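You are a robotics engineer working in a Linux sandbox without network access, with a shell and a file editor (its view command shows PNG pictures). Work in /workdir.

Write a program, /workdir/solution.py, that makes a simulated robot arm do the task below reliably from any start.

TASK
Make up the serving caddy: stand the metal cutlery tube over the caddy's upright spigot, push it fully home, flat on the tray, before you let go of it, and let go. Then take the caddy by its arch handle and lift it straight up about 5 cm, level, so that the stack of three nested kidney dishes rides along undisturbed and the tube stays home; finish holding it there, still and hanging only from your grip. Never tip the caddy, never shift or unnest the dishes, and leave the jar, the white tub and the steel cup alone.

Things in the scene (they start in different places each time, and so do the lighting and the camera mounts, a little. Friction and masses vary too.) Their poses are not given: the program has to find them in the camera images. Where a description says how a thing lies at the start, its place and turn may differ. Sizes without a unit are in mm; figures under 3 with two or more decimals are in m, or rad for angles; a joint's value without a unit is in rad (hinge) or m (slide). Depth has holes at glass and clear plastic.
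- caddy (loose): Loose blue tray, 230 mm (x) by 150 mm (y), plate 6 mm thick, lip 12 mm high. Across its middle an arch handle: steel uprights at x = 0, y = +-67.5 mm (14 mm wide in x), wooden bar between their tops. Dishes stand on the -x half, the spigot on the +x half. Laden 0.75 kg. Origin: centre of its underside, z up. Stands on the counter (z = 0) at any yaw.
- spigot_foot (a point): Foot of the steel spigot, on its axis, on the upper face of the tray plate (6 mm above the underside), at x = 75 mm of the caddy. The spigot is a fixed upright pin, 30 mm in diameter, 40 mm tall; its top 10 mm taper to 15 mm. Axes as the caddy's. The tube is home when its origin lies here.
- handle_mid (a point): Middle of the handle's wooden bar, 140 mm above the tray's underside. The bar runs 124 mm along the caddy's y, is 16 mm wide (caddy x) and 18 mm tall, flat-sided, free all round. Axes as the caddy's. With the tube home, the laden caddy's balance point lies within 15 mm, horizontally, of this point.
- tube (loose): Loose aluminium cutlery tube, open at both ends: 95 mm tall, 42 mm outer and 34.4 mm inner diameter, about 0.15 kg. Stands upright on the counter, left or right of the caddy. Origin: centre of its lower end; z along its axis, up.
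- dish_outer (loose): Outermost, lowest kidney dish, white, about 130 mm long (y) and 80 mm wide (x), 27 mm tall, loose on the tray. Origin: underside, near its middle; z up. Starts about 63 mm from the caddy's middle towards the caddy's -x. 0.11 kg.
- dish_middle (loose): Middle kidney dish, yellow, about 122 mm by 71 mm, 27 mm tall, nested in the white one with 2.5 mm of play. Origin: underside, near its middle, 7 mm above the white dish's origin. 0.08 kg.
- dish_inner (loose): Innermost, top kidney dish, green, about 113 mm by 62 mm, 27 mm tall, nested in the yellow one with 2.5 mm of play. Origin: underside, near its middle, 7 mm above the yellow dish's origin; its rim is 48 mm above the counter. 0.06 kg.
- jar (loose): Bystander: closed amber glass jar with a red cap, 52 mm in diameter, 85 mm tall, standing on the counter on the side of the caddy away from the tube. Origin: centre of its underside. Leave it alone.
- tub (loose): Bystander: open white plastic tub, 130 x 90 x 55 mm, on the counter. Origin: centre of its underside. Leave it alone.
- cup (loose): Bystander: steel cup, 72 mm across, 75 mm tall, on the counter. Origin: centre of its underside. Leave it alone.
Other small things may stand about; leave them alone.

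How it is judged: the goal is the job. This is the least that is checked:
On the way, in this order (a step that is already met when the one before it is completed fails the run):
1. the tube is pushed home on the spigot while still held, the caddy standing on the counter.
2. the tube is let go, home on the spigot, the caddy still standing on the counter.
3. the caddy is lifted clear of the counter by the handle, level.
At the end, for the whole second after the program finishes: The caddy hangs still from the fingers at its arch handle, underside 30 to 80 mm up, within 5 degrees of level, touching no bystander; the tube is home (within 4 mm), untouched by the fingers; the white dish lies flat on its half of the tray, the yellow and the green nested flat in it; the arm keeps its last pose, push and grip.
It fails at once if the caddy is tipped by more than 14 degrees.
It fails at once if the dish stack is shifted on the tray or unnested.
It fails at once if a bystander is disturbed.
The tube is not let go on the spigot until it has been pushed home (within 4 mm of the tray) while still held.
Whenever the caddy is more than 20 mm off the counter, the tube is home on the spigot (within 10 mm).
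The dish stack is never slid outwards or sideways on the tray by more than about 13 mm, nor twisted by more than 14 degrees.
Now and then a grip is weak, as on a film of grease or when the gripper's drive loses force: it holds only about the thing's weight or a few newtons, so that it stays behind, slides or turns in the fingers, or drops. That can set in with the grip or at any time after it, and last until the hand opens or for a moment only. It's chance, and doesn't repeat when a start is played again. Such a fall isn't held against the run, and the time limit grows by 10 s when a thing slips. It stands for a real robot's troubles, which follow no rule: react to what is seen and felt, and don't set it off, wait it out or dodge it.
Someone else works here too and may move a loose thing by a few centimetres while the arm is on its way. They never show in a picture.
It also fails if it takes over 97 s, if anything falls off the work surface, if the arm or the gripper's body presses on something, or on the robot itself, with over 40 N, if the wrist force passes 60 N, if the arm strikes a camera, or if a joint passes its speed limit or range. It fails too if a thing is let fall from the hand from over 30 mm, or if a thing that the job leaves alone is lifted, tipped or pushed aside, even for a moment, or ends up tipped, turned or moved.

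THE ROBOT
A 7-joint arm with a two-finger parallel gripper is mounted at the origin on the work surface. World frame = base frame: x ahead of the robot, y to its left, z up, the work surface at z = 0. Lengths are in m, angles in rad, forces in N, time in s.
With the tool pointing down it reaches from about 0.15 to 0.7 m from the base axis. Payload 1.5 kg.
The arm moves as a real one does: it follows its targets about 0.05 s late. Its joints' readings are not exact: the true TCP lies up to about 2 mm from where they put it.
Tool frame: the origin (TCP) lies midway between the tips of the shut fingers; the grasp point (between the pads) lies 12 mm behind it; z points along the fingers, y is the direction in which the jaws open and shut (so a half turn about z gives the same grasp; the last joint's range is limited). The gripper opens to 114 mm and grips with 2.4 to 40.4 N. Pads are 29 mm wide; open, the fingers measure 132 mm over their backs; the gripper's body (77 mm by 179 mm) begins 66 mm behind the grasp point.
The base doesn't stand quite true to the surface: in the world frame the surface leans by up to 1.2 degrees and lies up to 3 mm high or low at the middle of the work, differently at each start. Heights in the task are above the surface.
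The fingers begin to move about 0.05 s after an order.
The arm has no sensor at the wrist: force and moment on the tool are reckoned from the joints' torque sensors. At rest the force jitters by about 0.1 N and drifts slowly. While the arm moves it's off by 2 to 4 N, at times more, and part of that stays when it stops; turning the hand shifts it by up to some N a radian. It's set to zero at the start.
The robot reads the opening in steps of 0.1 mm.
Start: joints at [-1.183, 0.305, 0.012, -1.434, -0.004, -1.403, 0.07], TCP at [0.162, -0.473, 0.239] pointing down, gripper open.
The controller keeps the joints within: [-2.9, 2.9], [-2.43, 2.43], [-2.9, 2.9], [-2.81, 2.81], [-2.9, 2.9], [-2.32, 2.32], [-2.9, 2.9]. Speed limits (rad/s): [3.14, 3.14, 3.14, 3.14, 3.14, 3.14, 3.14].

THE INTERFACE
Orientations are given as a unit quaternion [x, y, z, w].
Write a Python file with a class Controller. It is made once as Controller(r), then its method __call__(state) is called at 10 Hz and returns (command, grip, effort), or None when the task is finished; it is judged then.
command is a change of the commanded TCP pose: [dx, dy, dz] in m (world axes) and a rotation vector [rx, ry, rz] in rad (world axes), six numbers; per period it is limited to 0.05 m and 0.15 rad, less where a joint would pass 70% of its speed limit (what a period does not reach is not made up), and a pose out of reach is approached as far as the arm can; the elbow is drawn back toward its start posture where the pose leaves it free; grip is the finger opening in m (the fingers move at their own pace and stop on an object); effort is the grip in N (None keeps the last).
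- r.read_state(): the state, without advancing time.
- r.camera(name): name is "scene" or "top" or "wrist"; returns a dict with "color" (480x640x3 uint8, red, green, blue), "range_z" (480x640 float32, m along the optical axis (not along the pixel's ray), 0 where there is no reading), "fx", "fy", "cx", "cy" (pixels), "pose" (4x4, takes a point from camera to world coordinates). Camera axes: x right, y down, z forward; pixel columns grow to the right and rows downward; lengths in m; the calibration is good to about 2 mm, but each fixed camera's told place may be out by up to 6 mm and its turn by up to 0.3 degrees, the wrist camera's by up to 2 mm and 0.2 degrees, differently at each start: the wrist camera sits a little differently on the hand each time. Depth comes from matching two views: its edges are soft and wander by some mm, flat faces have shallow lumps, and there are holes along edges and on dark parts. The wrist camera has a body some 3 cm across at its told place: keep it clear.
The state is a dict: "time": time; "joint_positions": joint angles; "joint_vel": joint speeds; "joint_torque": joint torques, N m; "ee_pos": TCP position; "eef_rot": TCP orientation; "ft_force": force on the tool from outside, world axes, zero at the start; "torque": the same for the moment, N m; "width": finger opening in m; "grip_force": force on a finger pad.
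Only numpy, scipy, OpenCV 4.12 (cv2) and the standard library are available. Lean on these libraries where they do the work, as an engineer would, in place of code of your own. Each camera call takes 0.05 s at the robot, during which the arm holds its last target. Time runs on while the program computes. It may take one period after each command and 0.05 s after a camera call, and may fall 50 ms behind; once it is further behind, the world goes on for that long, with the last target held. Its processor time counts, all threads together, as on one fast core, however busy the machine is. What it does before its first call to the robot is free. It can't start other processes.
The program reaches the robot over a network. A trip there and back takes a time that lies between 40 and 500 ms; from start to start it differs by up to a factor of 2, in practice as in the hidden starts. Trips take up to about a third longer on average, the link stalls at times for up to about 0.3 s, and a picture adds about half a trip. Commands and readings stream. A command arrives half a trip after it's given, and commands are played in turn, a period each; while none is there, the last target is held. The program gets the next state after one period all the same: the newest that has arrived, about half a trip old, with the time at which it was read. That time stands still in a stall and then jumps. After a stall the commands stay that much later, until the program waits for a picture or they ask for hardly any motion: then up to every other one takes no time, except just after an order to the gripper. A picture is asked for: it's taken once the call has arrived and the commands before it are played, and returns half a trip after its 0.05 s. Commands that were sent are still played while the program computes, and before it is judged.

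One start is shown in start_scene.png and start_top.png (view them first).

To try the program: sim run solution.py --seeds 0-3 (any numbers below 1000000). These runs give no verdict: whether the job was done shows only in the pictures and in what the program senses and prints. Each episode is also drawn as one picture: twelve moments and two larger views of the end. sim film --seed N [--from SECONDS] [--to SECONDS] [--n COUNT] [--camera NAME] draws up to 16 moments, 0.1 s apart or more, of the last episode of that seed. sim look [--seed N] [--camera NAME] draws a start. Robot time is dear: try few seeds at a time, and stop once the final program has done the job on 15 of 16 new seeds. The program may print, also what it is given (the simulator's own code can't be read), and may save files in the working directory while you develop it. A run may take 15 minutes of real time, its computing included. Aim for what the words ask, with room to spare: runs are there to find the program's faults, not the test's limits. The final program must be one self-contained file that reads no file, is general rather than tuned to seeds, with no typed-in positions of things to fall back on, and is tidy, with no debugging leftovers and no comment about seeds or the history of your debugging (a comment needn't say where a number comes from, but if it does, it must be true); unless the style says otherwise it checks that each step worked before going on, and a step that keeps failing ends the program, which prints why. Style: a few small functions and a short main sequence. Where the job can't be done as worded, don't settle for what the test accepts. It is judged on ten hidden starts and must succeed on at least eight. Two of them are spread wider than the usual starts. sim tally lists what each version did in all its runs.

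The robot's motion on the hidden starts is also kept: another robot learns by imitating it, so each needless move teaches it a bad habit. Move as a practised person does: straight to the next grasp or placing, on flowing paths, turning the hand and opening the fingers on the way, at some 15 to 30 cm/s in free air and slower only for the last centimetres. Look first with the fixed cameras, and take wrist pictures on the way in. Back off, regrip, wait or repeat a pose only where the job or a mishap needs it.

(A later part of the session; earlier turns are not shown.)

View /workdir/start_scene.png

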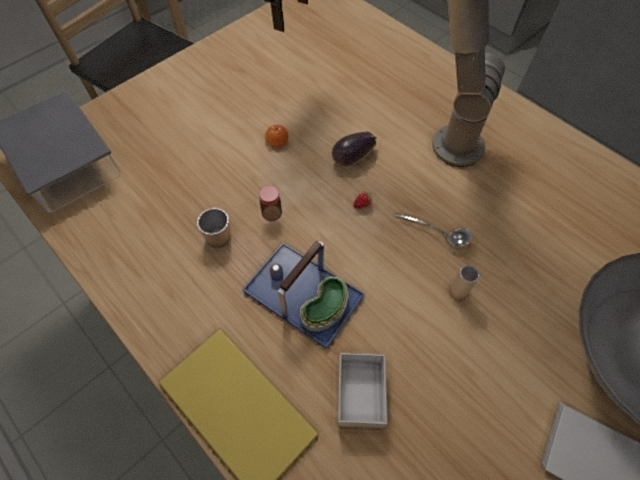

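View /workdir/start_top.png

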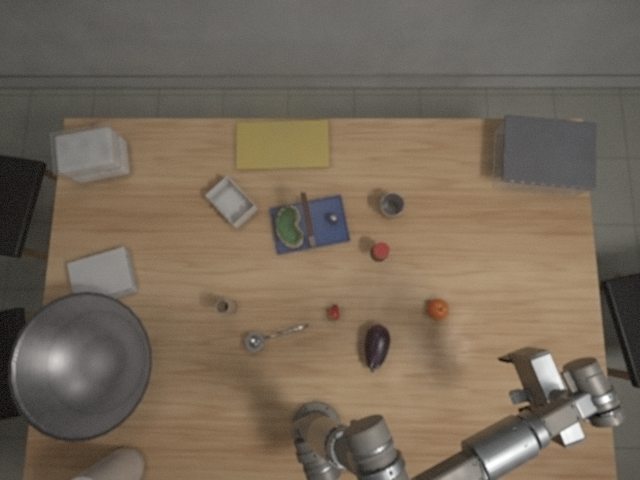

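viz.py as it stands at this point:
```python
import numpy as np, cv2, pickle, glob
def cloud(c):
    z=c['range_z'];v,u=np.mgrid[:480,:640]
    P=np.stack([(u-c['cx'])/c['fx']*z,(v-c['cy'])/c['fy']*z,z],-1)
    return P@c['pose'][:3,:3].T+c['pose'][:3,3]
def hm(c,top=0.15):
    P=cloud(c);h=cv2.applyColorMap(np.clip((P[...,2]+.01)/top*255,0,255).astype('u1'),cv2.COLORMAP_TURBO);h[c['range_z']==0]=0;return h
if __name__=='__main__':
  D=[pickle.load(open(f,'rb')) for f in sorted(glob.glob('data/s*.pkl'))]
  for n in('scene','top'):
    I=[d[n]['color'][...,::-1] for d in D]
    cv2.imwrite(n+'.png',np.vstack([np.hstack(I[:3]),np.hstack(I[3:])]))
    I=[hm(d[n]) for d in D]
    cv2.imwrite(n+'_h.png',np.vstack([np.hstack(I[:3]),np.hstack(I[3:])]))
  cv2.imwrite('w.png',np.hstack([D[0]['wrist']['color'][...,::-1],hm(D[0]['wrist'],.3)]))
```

```bash
cd /workdir; cat > p2.py <<'E'
from viz import *
np.set_printoptions(suppress=True,linewidth=200)
log,pics,info=pickle.load(open('data/e_1855.pkl','rb'))
for st,p,y in log:
    t=st['time']
    if 6<t<8.4 or 15<t<20.4 or 25.4<t<28.5: print('%.2f'%t,(p*1e3).round(1),(st['ee_pos']*1e3).round(1),st['ft_force'].round(1),'%.4f %.1f'%(st['width'],st['grip_force']))
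log,pics,info=pickle.load(open('data/e_1854.pkl','rb'))
for st,p,y in log:
    if 3<st['time']<3.7: print(st['time'],st['ee_pos'],info[3])
E
python3 p2.py
cat > p3.py <<'E'
from viz import *
from scipy.optimize import least_squares
from scipy.spatial.transform import Rotation as Rot
import time
np.set_printoptions(suppress=True,linewidth=200,precision=2)
def level(c):
    P=cloud(c);Q=P[::6,::6][c['range_z'][::6,::6]>0];Q=Q[abs(Q[:,2])<.03];A=np.c_[Q[:,:2],np.ones(len(Q))]
    r=Q[:,2]-A@pl0;h,e=np.histogram(r,40,(-.01,.01));k=abs(r-e[h.argmax()])<.003
    for t in(.002,.0015,.0015):
        co=np.linalg.lstsq(A[k],Q[k,2],rcond=None)[0];k=abs(A@co-Q[:,2])<t
    T=np.eye(4);T[:3,:3]=Rot.from_rotvec([co[1],-co[0],0]).as_matrix();T[2,3]=co[2]
    c=dict(c);c['pose']=np.linalg.inv(T)@c['pose'];return c,co,np.std((A@co-Q[:,2])[k])
def rays(c,u,v,z):
    d=np.c_[(u-c['cx'])/c['fx'],(v-c['cy'])/c['fy'],np.ones(len(u))]@c['pose'][:3,:3].T;o=c['pose'][:3,3]
    return (o+d*((z-o[2])/d[:,2])[:,None])[:,:2]
def tray(c,x0,lip=.012):
    P=cloud(c);col=cv2.GaussianBlur(c['color'].astype('f4'),(3,3),0);b=(col[...,2]-col[...,0])/(col[...,2]+col[...,0]+10)
    ok=c['range_z']>0;blue=(b>0.0);tab=~blue&ok&(P[...,2]<.0025)
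    high=cv2.dilate((ok&(P[...,2]>.022)).astype('u1'),np.ones((9,9),'u1'))>0
    e=blue&(cv2.erode(blue.astype('u1'),None)==0)&(cv2.dilate(tab.astype('u1'),np.ones((11,11),'u1'))>0)&~high
    v,u=np.nonzero(e);E=[rays(c,u,v,z) for z in(0,lip)]
    def res(x):
        R=np.array([[np.cos(x[2]),-np.sin(x[2])],[np.sin(x[2]),np.cos(x[2])]])
        return np.min([(abs((q-x[:2])@R)-[.115,.075]).max(1) for q in E],0)-x[3]
    x=np.r_[x0,0]
    for f in(.005,.0007): s=least_squares(res,x,loss='cauchy',f_scale=f);x=s.x
    return x,len(u),np.mean(abs(s.fun)<.001),np.median(abs(s.fun))
def tube(P,x0):
    def res(x):
        a=np.r_[x[3:5],1];a/=np.linalg.norm(a);d=P-x[:3];h=d@a;r=np.linalg.norm(d-h[:,None]*a,axis=1)
        dr=abs(r-.0191)-.0019;dh=abs(h+.0475)-.0475
        return np.hypot(np.maximum(dr,0),np.maximum(dh,0))+np.minimum(np.maximum(dr,dh),0)
    x=np.r_[x0,0,0]
    for f in(.003,.0007): s=least_squares(res,x,loss='cauchy',f_scale=f,x_scale=[1,1,1,15,15]);x=s.x
    return x,np.mean(abs(s.fun)<.001),np.median(abs(s.fun))
for f in sorted(glob.glob('data/e_*.pkl')):
    log,pics,(pl0,c0,a0,t0)=pickle.load(open(f,'rb'));print(np.degrees(pl0[:2]))
    for n,c,st in pics:
        raw=c;c,co,sd=level(c);tcp=(c['pose']@np.linalg.inv(raw['pose'])@np.r_[st['ee_pos'],1])[:3]
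        print(n,'plane',np.degrees(co[:2]),'%.1f sd %.2f'%((co-pl0)@[*tcp[:2],1]*1e3,sd*1e3),'tcp',tcp*1e3)
        P=cloud(c)[c['range_z']>0]
        if n[0] in 'shol' and n!='held' and n!='lift' and n!='lift2':
            x,k,fr,md=tray(c,[*c0,a0]);sp=x[:2]+.075*np.array([np.cos(x[2]),np.sin(x[2])])
            print('     tray',x[:2]*1e3,'%.2f grow %.2f'%(np.degrees(x[2]),x[3]*1e3),k,'%.2f %.2f'%(fr,md*1e3),'spig',sp*1e3)
            R=np.array([[np.cos(x[2]),-np.sin(x[2])],[np.sin(x[2]),np.cos(x[2])]]);L=(P[:,:2]-x[:2])@R
            m=(abs(L[:,0])<.015)&(abs(L[:,1])<.09)&(abs(P[:,2]-.148)<.008)
            m2=(np.hypot(L[:,0]-.075,L[:,1])<.02)&(P[:,2]>.040)&(P[:,2]<.05)
            m3=(abs(L[:,0]-.06)<.04)&(abs(abs(L[:,1])-.073)<.003)&(P[:,2]<.03);m4=(abs(L[:,0]-.06)<.04)&(abs(abs(L[:,1])-.055)<.003)&(P[:,2]<.03)
            print('     bar',np.percentile(L[m],[1,99],axis=0).T.ravel()*1e3,np.median(P[m,2])*1e3,'sp',(L[m2].mean(0)*1e3,P[m2,2].max()) if m2.any() else 0,'lip',np.percentile(P[m3,2],90)*1e3,np.median(P[m4,2])*1e3)
        if n in('t19','t12','t12b','t5','held','up','s23','s12','s12o','home'):
            zt=.095 if n[0]=='t' or n=='held' else tcp[2]+.038
            m=(np.hypot(*(P[:,:2]-tcp[:2]).T)<.045)&(P[:,2]>zt-.085)&(P[:,2]<zt+.005)&(np.hypot(*(P[:,:2]-tcp[:2]).T)<(.04 if '1854' in f else .026))
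            Q=P[m][::3];t=time.time();x,fr,md=tube(Q,[*Q[Q[:,2]>zt-.01,:2].mean(0),zt]);print('     tube',x[:3]*1e3,(x[:3]-tcp)*1e3,np.degrees(x[3:]),len(Q),'%.2f %.2f t%.3f'%(fr,md*1e3,time.time()-t))
E
python3 p3.py
```

```text
6.33 [ 460.1 -382.1   53.7] [ 458.1 -381.8   56.2] [-0.7  2.8 -0.1] 0.0800 0.0
6.42 [ 460.1 -382.1   53.7] [ 458.1 -381.8   56.2] [-0.7  2.8 -0.1] 0.0800 0.0
6.53 [ 460.1 -382.1   53.7] [ 458.  -381.8   56.2] [ 0.8  2.1 -0.2] 0.0738 0.0
6.63 [ 460.1 -382.1   53.7] [ 457.9 -381.7   56.3] [ 1.5  2.2 -0.1] 0.0631 0.0
6.73 [ 460.1 -382.1   53.7] [ 457.6 -381.8   56.3] [0.5 1.7 0.4] 0.0519 0.2
6.83 [ 460.1 -382.1   53.7] [ 457.  -382.1   56.2] [1.5 2.9 1.2] 0.0421 25.0
6.93 [ 460.1 -382.1   53.7] [ 457.  -382.1   56.2] [1.9 2.6 1.8] 0.0421 25.0
7.03 [ 460.1 -382.1   53.7] [ 457.  -382.1   56.1] [2.2 2.2 2.1] 0.0421 25.0
7.13 [ 460.1 -382.1   53.7] [ 457.  -382.    56.1] [1.5 1.8 2.4] 0.0421 25.0
7.23 [ 460.1 -382.1   53.7] [ 457.2 -381.8   56.2] [1.2 1.6 2.1] 0.0421 25.0
7.33 [ 460.1 -382.1   53.7] [ 457.3 -381.7   56.1] [0.5 1.6 2.3] 0.0421 25.0
7.43 [ 460.1 -382.1   56.3] [ 457.4 -381.5   56.1] [0.2 1.2 2.1] 0.0421 25.0
7.82 [ 460.1 -382.1   63.4] [ 457.6 -381.3   56.2] [0.7 1.4 2.2] 0.0421 25.0
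7.92 [ 460.1 -382.1   74.4] [ 457.6 -381.3   56.2] [0.5 1.1 1.8] 0.0421 25.0
8.03 [ 460.1 -382.1   88.4] [ 458.4 -380.3   56.4] [ 1.9  1.3 -1.6] 0.0421 25.0
8.12 [ 460.1 -382.1  104.7] [ 457.7 -379.6   60.5] [ 1.8  2.1 -3. ] 0.0421 25.0
8.22 [ 460.1 -382.1  122.6] [ 457.5 -380.3   72.1] [ 1.3  3.1 -2.9] 0.0421 25.0
8.32 [ 460.1 -382.1  141.2] [ 458.3 -381.1   87.8] [ 2.   2.5 -1.6] 0.0421 25.0
15.09 [ 627.3 -129.8  121.7] [ 625.4 -126.1  123.3] [-1.8  3.5 -0.9] 0.0421 25.0
15.19 [ 627.3 -129.8  119.7] [ 625.1 -127.9  123.7] [-1.2  5.5 -2. ] 0.0421 25.0
15.29 [ 627.3 -129.8  117.7] [ 624.5 -129.7  123.7] [-2.3  6.5 -2.4] 0.0421 25.0
15.39 [ 627.3 -129.8  115.7] [ 623.8 -131.6  123.7] [-1.8  5.7 -1.9] 0.0421 25.0
15.49 [ 627.3 -129.8  113.7] [ 624.6 -132.9  123.7] [-1.7  4.6 -1.4] 0.0421 25.0
15.59 [ 627.3 -129.8  111.7] [ 625.7 -130.9  123. ] [-2.7  4.9 -2.3] 0.0421 25.0
15.69 [ 627.3 -129.8  109.7] [ 626.  -129.3  122.1] [-2.4  5.5 -1.5] 0.0421 25.0
15.79 [ 627.3 -129.8  107.7] [ 626.1 -128.4  119.8] [-2.5  5.1 -1.7] 0.0421 25.0
15.89 [ 627.3 -129.8  105.7] [ 625.9 -127.9  116.6] [-3.2  5.1 -2.5] 0.0421 25.0
15.99 [ 627.3 -129.8  103.7] [ 625.7 -128.1  113.6] [-3.1  4.6 -1. ] 0.0421 25.0
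16.09 [ 627.3 -129.8  101.7] [ 625.4 -128.8  111. ] [-1.7  4.1 -0.5] 0.0421 25.0
16.18 [ 627.3 -129.8   99.7] [ 625.2 -129.6  108.8] [-3.   5.6 -1. ] 0.0421 25.0
16.29 [ 627.3 -129.8   97.7] [ 625.  -130.6  106.5] [-2.1  5.9 -1.1] 0.0421 25.0
16.38 [ 627.3 -129.8   95.7] [ 624.8 -131.7  104.6] [-2.3  3.9 -1.5] 0.0421 25.0
16.49 [ 627.3 -129.8   93.7] [ 624.9 -130.9  102.4] [-2.   5.7 -1.5] 0.0421 25.0
16.59 [ 627.3 -129.8   91.7] [ 625.1 -130.   100.3] [-2.1  5.8 -0.6] 0.0421 25.0
16.69 [ 627.3 -129.8   89.7] [ 625.2 -129.7   98.4] [-2.6  4.6 -0.4] 0.0421 25.0
16.79 [ 627.3 -129.8   87.7] [ 625.2 -129.5   96.4] [-1.9  4.2 -1.5] 0.0421 25.0
16.89 [ 627.3 -129.8   85.7] [ 625.2 -129.4   94.4] [-1.9  4.8 -1.5] 0.0421 25.0
16.99 [ 627.3 -129.8   83.7] [ 625.2 -129.4   92.4] [-2.6  4.6 -0.7] 0.0421 25.0
17.09 [ 627.3 -129.8   81.7] [ 625.3 -129.6   90.4] [-2.1  5.  -1.2] 0.0421 25.0
17.19 [ 627.3 -129.8   79.7] [ 626.3 -130.2   88.6] [-1.6  6.7 -1.6] 0.0421 25.0
17.29 [ 627.3 -129.8   77.7] [ 626.1 -130.3   86.5] [-2.2  4.  -0.7] 0.0421 25.0
17.39 [ 627.3 -129.8   75.7] [ 626.1 -130.3   84.4] [-1.3  4.5 -1.3] 0.0421 25.0
17.49 [ 627.3 -129.8   73.7] [ 626.  -130.3   82.5] [-1.3  4.5 -0.7] 0.0421 25.0
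17.59 [ 627.3 -129.8   71.7] [ 625.9 -130.3   80.6] [-0.7  4.9 -0.7] 0.0421 25.0
17.69 [ 627.3 -129.8   69.7] [ 625.8 -130.3   78.6] [-1.4  4.5 -2.1] 0.0421 25.0
17.79 [ 627.3 -129.8   67.7] [ 625.6 -130.2   76.6] [-0.9  5.9  0.4] 0.0421 25.0
17.89 [ 627.3 -129.8   65.7] [ 625.4 -129.9   74.5] [-0.8  4.9 -0.7] 0.0421 25.0
17.99 [ 627.3 -129.8   63.7] [ 625.3 -129.8   72.4] [-2.4  4.1 -0.8] 0.0421 25.0
18.09 [ 627.3 -129.8   61.7] [ 625.3 -129.8   70.4] [-1.3  4.3 -1. ] 0.0421 25.0
18.19 [ 627.3 -129.8   59.7] [ 625.2 -129.7   68.4] [-0.7  3.   0.5] 0.0421 25.0
18.29 [ 627.3 -129.8   57.7] [ 625.2 -129.7   66.4] [-0.4  3.2 -1.2] 0.0421 25.0
18.39 [ 627.3 -129.8   55.7] [ 625.2 -129.7   64.4] [-1.7  4.2  0.4] 0.0421 25.0
18.49 [ 627.3 -129.8   53.7] [ 625.1 -129.7   62.4] [-2.2  4.1 -1. ] 0.0421 25.0
18.59 [ 627.3 -129.8   51.7] [ 625.1 -129.7   60.4] [-0.9  4.  -1.5] 0.0421 25.0
18.69 [ 627.3 -129.8   49.7] [ 625.2 -129.8   59.1] [-0.7  4.1  2.8] 0.0421 25.0
18.79 [ 627.3 -129.8   49.7] [ 625.2 -129.8   59. ] [-0.3  4.   6.9] 0.0421 25.0
18.88 [ 627.3 -129.8   49.7] [ 625.2 -129.9   58.9] [-1.3  3.9 11.3] 0.0421 25.0
18.99 [ 627.3 -129.8   49.7] [ 625.3 -129.9   58.9] [-2.2  3.8 15.5] 0.0421 25.0
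19.09 [ 627.3 -129.8   49.7] [ 625.3 -129.9   58.9] [-2.2  3.6 15.1] 0.0421 25.0
19.19 [ 627.3 -129.8   49.7] [ 625.3 -129.9   58.9] [-2.3  3.7 15.1] 0.0421 25.0
19.58 [ 627.3 -129.8   49.7] [ 625.3 -129.9   58.9] [-1.8  3.5 14.5] 0.0421 25.0
19.68 [ 627.3 -129.8   49.7] [ 625.3 -129.9   58.9] [-1.9  3.5 14.5] 0.0421 25.0
19.78 [ 627.3 -129.8   49.7] [ 626.6 -127.5   54. ] [-1.1  3.7  0.1] 0.0482 0.0
19.88 [ 627.3 -129.8   49.7] [ 623.8 -125.1   51.9] [-2.4  4.3 -1. ] 0.0590 0.0
19.98 [ 627.3 -129.8   49.7] [ 626.2 -124.9   51.5] [-1.7  5.6  0. ] 0.0681 0.0
20.08 [ 627.3 -129.8   52.9] [ 624.6 -126.5   51.5] [-3.   4.9 -0. ] 0.0698 0.0
20.18 [ 627.3 -129.8   61.7] [ 623.6 -128.2   51.5] [-1.6  5.   0.4] 0.0700 0.0
20.27 [ 627.3 -129.8   74.7] [ 623.8 -129.9   51.5] [-1.5  5.1 -0.6] 0.0700 0.0
20.38 [ 627.3 -129.8   90.9] [ 622.6 -129.8   52. ] [-0.2  6.5 -0.7] 0.0700 0.0
25.75 [631.2 -54.9 124.9] [629.2 -54.9 127.3] [2.8 4.  0.2] 0.0700 0.0
25.86 [631.2 -54.9 124.9] [629.2 -54.8 127.3] [ 2.1  4.3 -0. ] 0.0700 0.0
25.96 [631.2 -54.9 124.9] [629.3 -54.6 127. ] [2.9 4.  0.1] 0.0639 0.0
26.06 [631.2 -54.9 124.9] [629.2 -54.6 126.5] [ 2.6  2.5 -0.3] 0.0531 0.0
26.16 [631.2 -54.9 124.9] [629.1 -54.6 126. ] [ 0.2  3.3 -0.2] 0.0419 0.0
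26.26 [631.2 -54.9 124.9] [629.  -54.6 125.6] [ 1.5  3.9 -0.4] 0.0307 0.0
26.36 [631.2 -54.9 124.9] [628.9 -54.6 125.1] [ 2.1  3.8 -0.4] 0.0194 0.0
26.46 [631.2 -54.9 124.9] [628.9 -55.2 125.1] [ 1.3  4.  -0.1] 0.0158 39.9
26.56 [631.2 -54.9 124.9] [628.9 -55.2 125.1] [ 1.4  2.4 -2.1] 0.0158 39.9
26.66 [631.2 -54.9 124.9] [628.8 -55.2 125.1] [ 1.9  2.9 -2.8] 0.0158 39.9
26.76 [631.2 -54.9 124.9] [628.8 -55.1 125.1] [ 1.7  2.5 -4.2] 0.0158 39.9
26.85 [631.2 -54.9 125.9] [628.7 -55.1 125.2] [ 1.7  2.6 -5.2] 0.0158 39.9
27.24 [631.2 -54.9 128.9] [627.4 -54.5 126.3] [ 1.5  2.9 -8.3] 0.0158 39.9
27.35 [631.2 -54.9 133.4] [627.1 -54.6 126.6] [ 1.3  3.3 -8.3] 0.0158 39.9
27.45 [631.2 -54.9 139.1] [627.3 -54.4 127.3] [ 1.3  3.1 -8.9] 0.0158 39.9
27.54 [631.2 -54.9 145.5] [627.7 -54.3 129. ] [ 1.3  3.7 -8.1] 0.0158 39.9
27.65 [631.2 -54.9 152.4] [627.6 -54.3 134.4] [ 0.8  3.9 -7.6] 0.0158 39.9
27.75 [631.2 -54.9 159.2] [627.6 -54.5 140.9] [ 0.3  4.6 -7.8] 0.0158 39.9
27.85 [631.2 -54.9 165.6] [628.3 -54.7 147.7] [ 1.7  4.3 -8.3] 0.0158 39.9
27.94 [631.2 -54.9 171.3] [629.  -54.7 154.2] [ 0.7  4.3 -7.8] 0.0158 39.9
28.04 [631.2 -54.9 175.8] [629.  -54.7 161.1] [ 2.3  3.3 -8.3] 0.0158 39.9
28.14 [631.2 -54.9 178.8] [628.7 -54.7 167.6] [ 1.   3.6 -8.3] 0.0158 39.9
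28.25 [631.2 -54.9 179.9] [629.1 -54.7 173.8] [ 1.4  3.2 -7.2] 0.0158 39.9
28.34 [631.2 -54.9 179.9] [629.1 -54.7 178. ] [ 2.   2.8 -7. ] 0.0158 39.9
3.0167 [ 0.45700515 -0.31700808  0.19836363] [ 0.52842997 -0.27943968]
3.1167 [ 0.47011108 -0.31004851  0.19658647] [ 0.52842997 -0.27943968]
3.2167 [ 0.48215791 -0.30367866  0.19495555] [ 0.52842997 -0.27943968]
3.3167 [ 0.49304296 -0.29796256  0.19348649] [ 0.52842997 -0.27943968]
3.4167 [ 0.50261765 -0.29297949  0.1921985 ] [ 0.52842997 -0.27943968]
3.5167 [ 0.51077992 -0.28881148  0.19111265] [ 0.52842997 -0.27943968]
3.6167 [ 0.5175234  -0.2852719   0.19025967] [ 0.52842997 -0.27943968]
[0.32 0.98]
t19 plane [0.01 0.76] -2.0 sd 0.68 tcp [ 525.26 -278.38  194.61]
     tube [ 540.23 -290.49   93.88] [  14.97  -12.1  -100.73] [-0.2   0.04] 697 0.82 0.34 t0.034
t12 plane [0.01 0.77] -1.9 sd 0.66 tcp [ 525.07 -279.4   124.55]
     tube [ 540.85 -290.81   94.56] [ 15.77 -11.42 -30.  ] [-0.13  0.02] 1396 0.81 0.44 t0.037
t12b plane [0.02 0.76] -1.9 sd 0.65 tcp [ 524.19 -278.82  124.11]
     tube [ 540.9  -290.84   94.67] [ 16.72 -12.02 -29.44] [0.03 0.06] 1299 0.81 0.49 t0.047
t5 plane [0.02 0.77] -1.8 sd 0.63 tcp [ 524.82 -280.09   59.29]
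     tube [ 541.18 -290.69   94.87] [ 16.36 -10.6   35.58] [-0.    0.15] 3506 0.85 0.42 t0.075
held plane [0.02 0.77] -1.8 sd 0.62 tcp [ 524.81 -279.68   58.84]
     tube [ 542.3  -289.95   94.94] [ 17.48 -10.27  36.1 ] [-0.11  0.01] 3756 0.76 0.45 t0.287
up plane [0.02 0.78] -2.1 sd 0.70 tcp [ 525.12 -277.57  234.38]
     tube [ 541.45 -286.66  277.62] [16.32 -9.09 43.24] [-3.84  2.33] 3619 0.55 0.88 t0.186
s23 plane [0.11 0.74] -3.1 sd 0.70 tcp [525.17  19.79 235.81]
     tray [580.09  65.6 ] 221.99 grow -1.25 558 0.94 0.30 spig [524.35  15.42]
     bar [ -6.81   7.42 -61.67  59.99] 148.872812081447 sp (array([87.34, 14.69]), np.float64(0.04836858049015352)) lip 10.997084011376469 5.9012899088849995
     tube [540.42  33.47 284.28] [15.24 13.67 48.48] [-0.6  -0.24] 3590 0.67 0.57 t0.098
s12 plane [0.11 0.75] -3.0 sd 0.64 tcp [526.2   18.28 131.03]
     tray [580.25  65.78] 221.93 grow -1.07 484 1.00 0.20 spig [524.46  15.66]
     bar [ -7.27   7.65 -60.03  59.65] 148.97103920543972 sp (array([70.76,  2.07]), np.float64(0.04988357734508808)) lip 11.574961783762689 6.084210071412466
     tube [541.18  31.62 169.36] [14.99 13.34 38.32] [-0.38 -0.02] 3661 0.76 0.47 t0.064
s12o plane [0.1  0.76] -2.9 sd 0.65 tcp [503.73  -2.64 130.37]
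     tray [580.02  65.35] 221.93 grow -0.98 394 0.99 0.22 spig [524.22  15.23]
     bar [ -8.4    7.9  -60.39  59.4 ] 148.8475632656321 sp (array([65.  , -3.67]), np.float64(0.049919655090719245)) lip 11.708625385125154 6.018252275475422
     tube [519.08  11.94 172.93] [15.35 14.58 42.56] [-0.53  0.1 ] 3549 0.66 0.59 t0.173
home plane [0.11 0.76] -3.0 sd 0.64 tcp [529.06  20.73 103.44]
     tray [580.03  65.68] 221.87 grow -1.01 504 1.00 0.20 spig [524.18  15.62]
     bar [ -7.67   7.33 -60.04  59.07] 148.9683330757933 sp (array([65.86,  0.31]), np.float64(0.04990217868238994)) lip 11.764156751811445 6.063241363585492
     tube [545.88  35.78 151.15] [16.82 15.05 47.71] [1.97 2.21] 3377 0.63 0.59 t0.137
over plane [0.11 0.77] -3.1 sd 0.67 tcp [525.49  19.47 194.45]
     tray [579.83  65.47] 221.92 grow -0.96 710 0.96 0.29 spig [524.02  15.37]
     bar [ -7.41   7.32 -60.91  60.18] 148.91094518170488 sp (array([70.25, -0.95]), np.float64(0.04907018924699541)) lip 11.441779184079689 6.046541786918907
h21 plane [-0.03  0.7 ] -3.3 sd 0.69 tcp [580.3   70.4  218.24]
     tray [578.84  68.25] 221.89 grow -1.15 519 0.98 0.26 spig [523.01  18.17]
     bar [ -7.77   6.46 -60.19  60.28] 148.90063033410226 sp (array([70.35, -0.1 ]), np.float64(0.04842126193408258)) lip 11.075358437858851 6.074862218202193
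h17 plane [-0.03  0.69] -3.3 sd 0.67 tcp [580.51  69.87 180.62]
     tray [579.04  68.28] 222.01 grow -1.11 577 0.98 0.26 spig [523.31  18.09]
     bar [ -7.71   7.01 -59.07  60.33] 148.9150285866548 sp (array([69.75, -0.27]), np.float64(0.04860344546478168)) lip 11.38695862845257 6.1320635407114406
h12 plane [-0.04  0.69] -3.2 sd 0.66 tcp [580.42  69.27 133.63]
     tray [579.34  68.33] 221.89 grow -1.19 642 1.00 0.24 spig [523.5   18.25]
     bar [ -7.68   7.16 -39.28  60.3 ] 148.90530741171742 sp (array([70.05,  0.55]), np.float64(0.04994289378957867)) lip 11.795150619214223 6.1298865821713955
hheld plane [-0.04  0.69] -3.2 sd 0.65 tcp [579.58  69.79 132.57]
     tray [578.47  70.2 ] 222.45 grow -1.07 696 0.99 0.23 spig [523.13  19.58]
     bar [-12.02  11.65 -36.81  60.87] 149.2711460568703 sp (array([70.1 ,  0.24]), np.float64(0.04844200148034289)) lip 11.932317457796245 6.506700988693437
lift plane [-0.04  0.69] -3.3 sd 0.68 tcp [580.41  70.01 188.83]
lift2 plane [-0.04  0.68] -3.3 sd 0.68 tcp [581.21  70.12 189.55]
[-0.92  0.15]
t19 plane [-1.09  0.06] 2.2 sd 0.67 tcp [ 456.43 -379.32  190.45]
     tube [ 453.73 -383.17   93.74] [ -2.7   -3.86 -96.71] [-0.25  0.5 ] 871 0.80 0.52 t0.026
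t12 plane [-1.09  0.07] 2.1 sd 0.65 tcp [ 455.95 -382.62  120.66]
     tube [ 454.37 -383.78   94.39] [ -1.59  -1.16 -26.27] [ 0.13 -0.05] 1680 0.88 0.42 t0.024
t12b plane [-1.09  0.08] 2.1 sd 0.64 tcp [ 455.46 -381.21  120.37]
     tube [ 454.56 -383.66   94.44] [ -0.9   -2.45 -25.92] [0.49 0.21] 1719 0.84 0.45 t0.026
t5 plane [-1.09  0.07] 2.1 sd 0.62 tcp [ 457.2  -381.8    55.36]
     tube [ 454.39 -384.25   94.71] [-2.81 -2.45 39.36] [-0.03 -0.21] 4020 0.91 0.41 t0.055
held plane [-1.09  0.08] 2.1 sd 0.62 tcp [ 456.67 -381.25   55.27]
     tube [ 457.81 -380.06   94.75] [ 1.14  1.19 39.48] [0.13 0.01] 4541 0.84 0.46 t0.066
up plane [-1.08  0.08] 2.2 sd 0.70 tcp [ 453.93 -381.19  229.95]
     tube [ 455.28 -379.99  268.48] [ 1.35  1.2  38.53] [-0.21 -0.24] 4422 0.86 0.39 t0.072
s23 plane [-1.18 -0.05] 1.1 sd 0.70 tcp [ 619.69 -129.35  233.06]
     tray [628.19 -57.87] 266.57 grow -1.28 548 0.93 0.25 spig [ 623.7  -132.74]
     bar [ -7.01   6.89 -60.69  59.66] 148.58319545740414 sp (array([72.32, -0.63]), np.float64(0.04961100626802445)) lip 10.970787987944487 5.991533191824772
     tube [ 617.27 -128.83  274.08] [-2.42  0.51 41.02] [-0.39  0.01] 4366 0.86 0.43 t0.071
s12 plane [-1.18 -0.04] 1.0 sd 0.65 tcp [ 623.02 -130.33  126.78]
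     tray [628.56 -57.44] 266.47 grow -1.04 476 0.96 0.24 spig [ 623.93 -132.3 ]
     bar [ -7.05   7.58 -60.07  59.13] 148.6808992780987 sp (array([61.32,  2.22]), np.float64(0.049566764675913866)) lip 11.678827909095402 5.96348526560525
     tube [ 620.73 -131.11  167.92] [-2.29 -0.78 41.15] [-0.17 -0.08] 4431 0.86 0.40 t0.048
s12o plane [-1.18 -0.04] 1.2 sd 0.65 tcp [ 620.55 -160.82  126.16]
     tray [628.86 -57.53] 266.33 grow -0.85 429 1.00 0.21 spig [ 624.06 -132.38]
     bar [ -7.69   8.39 -60.1   58.99] 148.58859764961662 sp (array([74.75, -0.85]), np.float64(0.04797349299592438)) lip 11.765151777450473 6.039730565214701
     tube [ 617.54 -161.18  166.02] [-3.01 -0.37 39.86] [ 0.82 -0.19] 4497 0.66 0.64 t0.256
home plane [-1.19 -0.02] 1.0 sd 0.62 tcp [ 624.13 -129.89   61.1 ]
     tray [628.39 -56.73] 266.17 grow -0.97 443 0.99 0.21 spig [ 623.38 -131.57]
     bar [ -7.45   7.83 -59.31  54.06] 148.69865045428065 sp (array([86.43,  0.86]), np.float64(0.049972728200771394)) lip 11.955020914540865 6.055404782572007
     tube [ 622.22 -129.65  100.77] [-1.91  0.24 39.67] [-0.14  0.06] 4501 0.85 0.43 t0.043
over plane [-1.18 -0.02] 1.0 sd 0.67 tcp [ 621.07 -129.76  190.8 ]
     tray [627.91 -56.75] 266.22 grow -1.33 625 0.93 0.34 spig [ 622.96 -131.59]
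     bar [ -7.11   7.12 -60.71  59.7 ] 148.63202809861988 sp (array([79.14,  0.69]), np.float64(0.049944903199419854)) lip 11.371506779619144 6.055329204808169
h21 plane [-1.15  0.02] 0.8 sd 0.68 tcp [625.11 -53.15 215.11]
     tray [628.09 -53.57] 266.21 grow -1.60 455 0.85 0.40 spig [ 623.14 -128.41]
     bar [ -7.2    7.08 -59.72  60.07] 148.60730637743686 sp (array([81.35, -5.04]), np.float64(0.0499831752838244)) lip 10.809670150595164 6.183797678103565
h17 plane [-1.14  0.02] 0.7 sd 0.67 tcp [625.73 -54.9  176.51]
     tray [628.4  -53.72] 266.31 grow -1.56 522 0.93 0.29 spig [ 623.58 -128.56]
     bar [ -7.1    7.33 -59.3   59.75] 148.7169907999337 sp (array([82.2 , -6.62]), np.float64(0.049988621594507565)) lip 11.387253103461974 6.031293644017222
h12 plane [-1.16  0.01] 0.7 sd 0.66 tcp [626.72 -54.83 129.7 ]
     tray [628.5  -53.84] 266.27 grow -1.39 585 0.97 0.27 spig [ 623.62 -128.68]
     bar [ -7.26   7.55 -37.31  60.32] 148.67625771137506 sp (array([83.64, -7.56]), np.float64(0.049980664302702926)) lip 11.579296904471764 6.08661974786584
hheld plane [-1.15 -0.01] 0.7 sd 0.65 tcp [625.26 -54.49 128.3 ]
     tray [627.81 -53.3 ] 266.85 grow -1.43 609 1.00 0.19 spig [ 623.68 -128.19]
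     bar [-12.38  12.5  -35.48  60.42] 148.84640548141854 sp (array([81.51, -4.32]), np.float64(0.04995459521240758)) lip 11.732555905161124 6.126089500528176
lift plane [-1.15 -0.  ] 0.7 sd 0.67 tcp [625.47 -54.65 184.83]
lift2 plane [-1.14  0.  ] 0.7 sd 0.68 tcp [625.97 -54.65 185.3 ]
```

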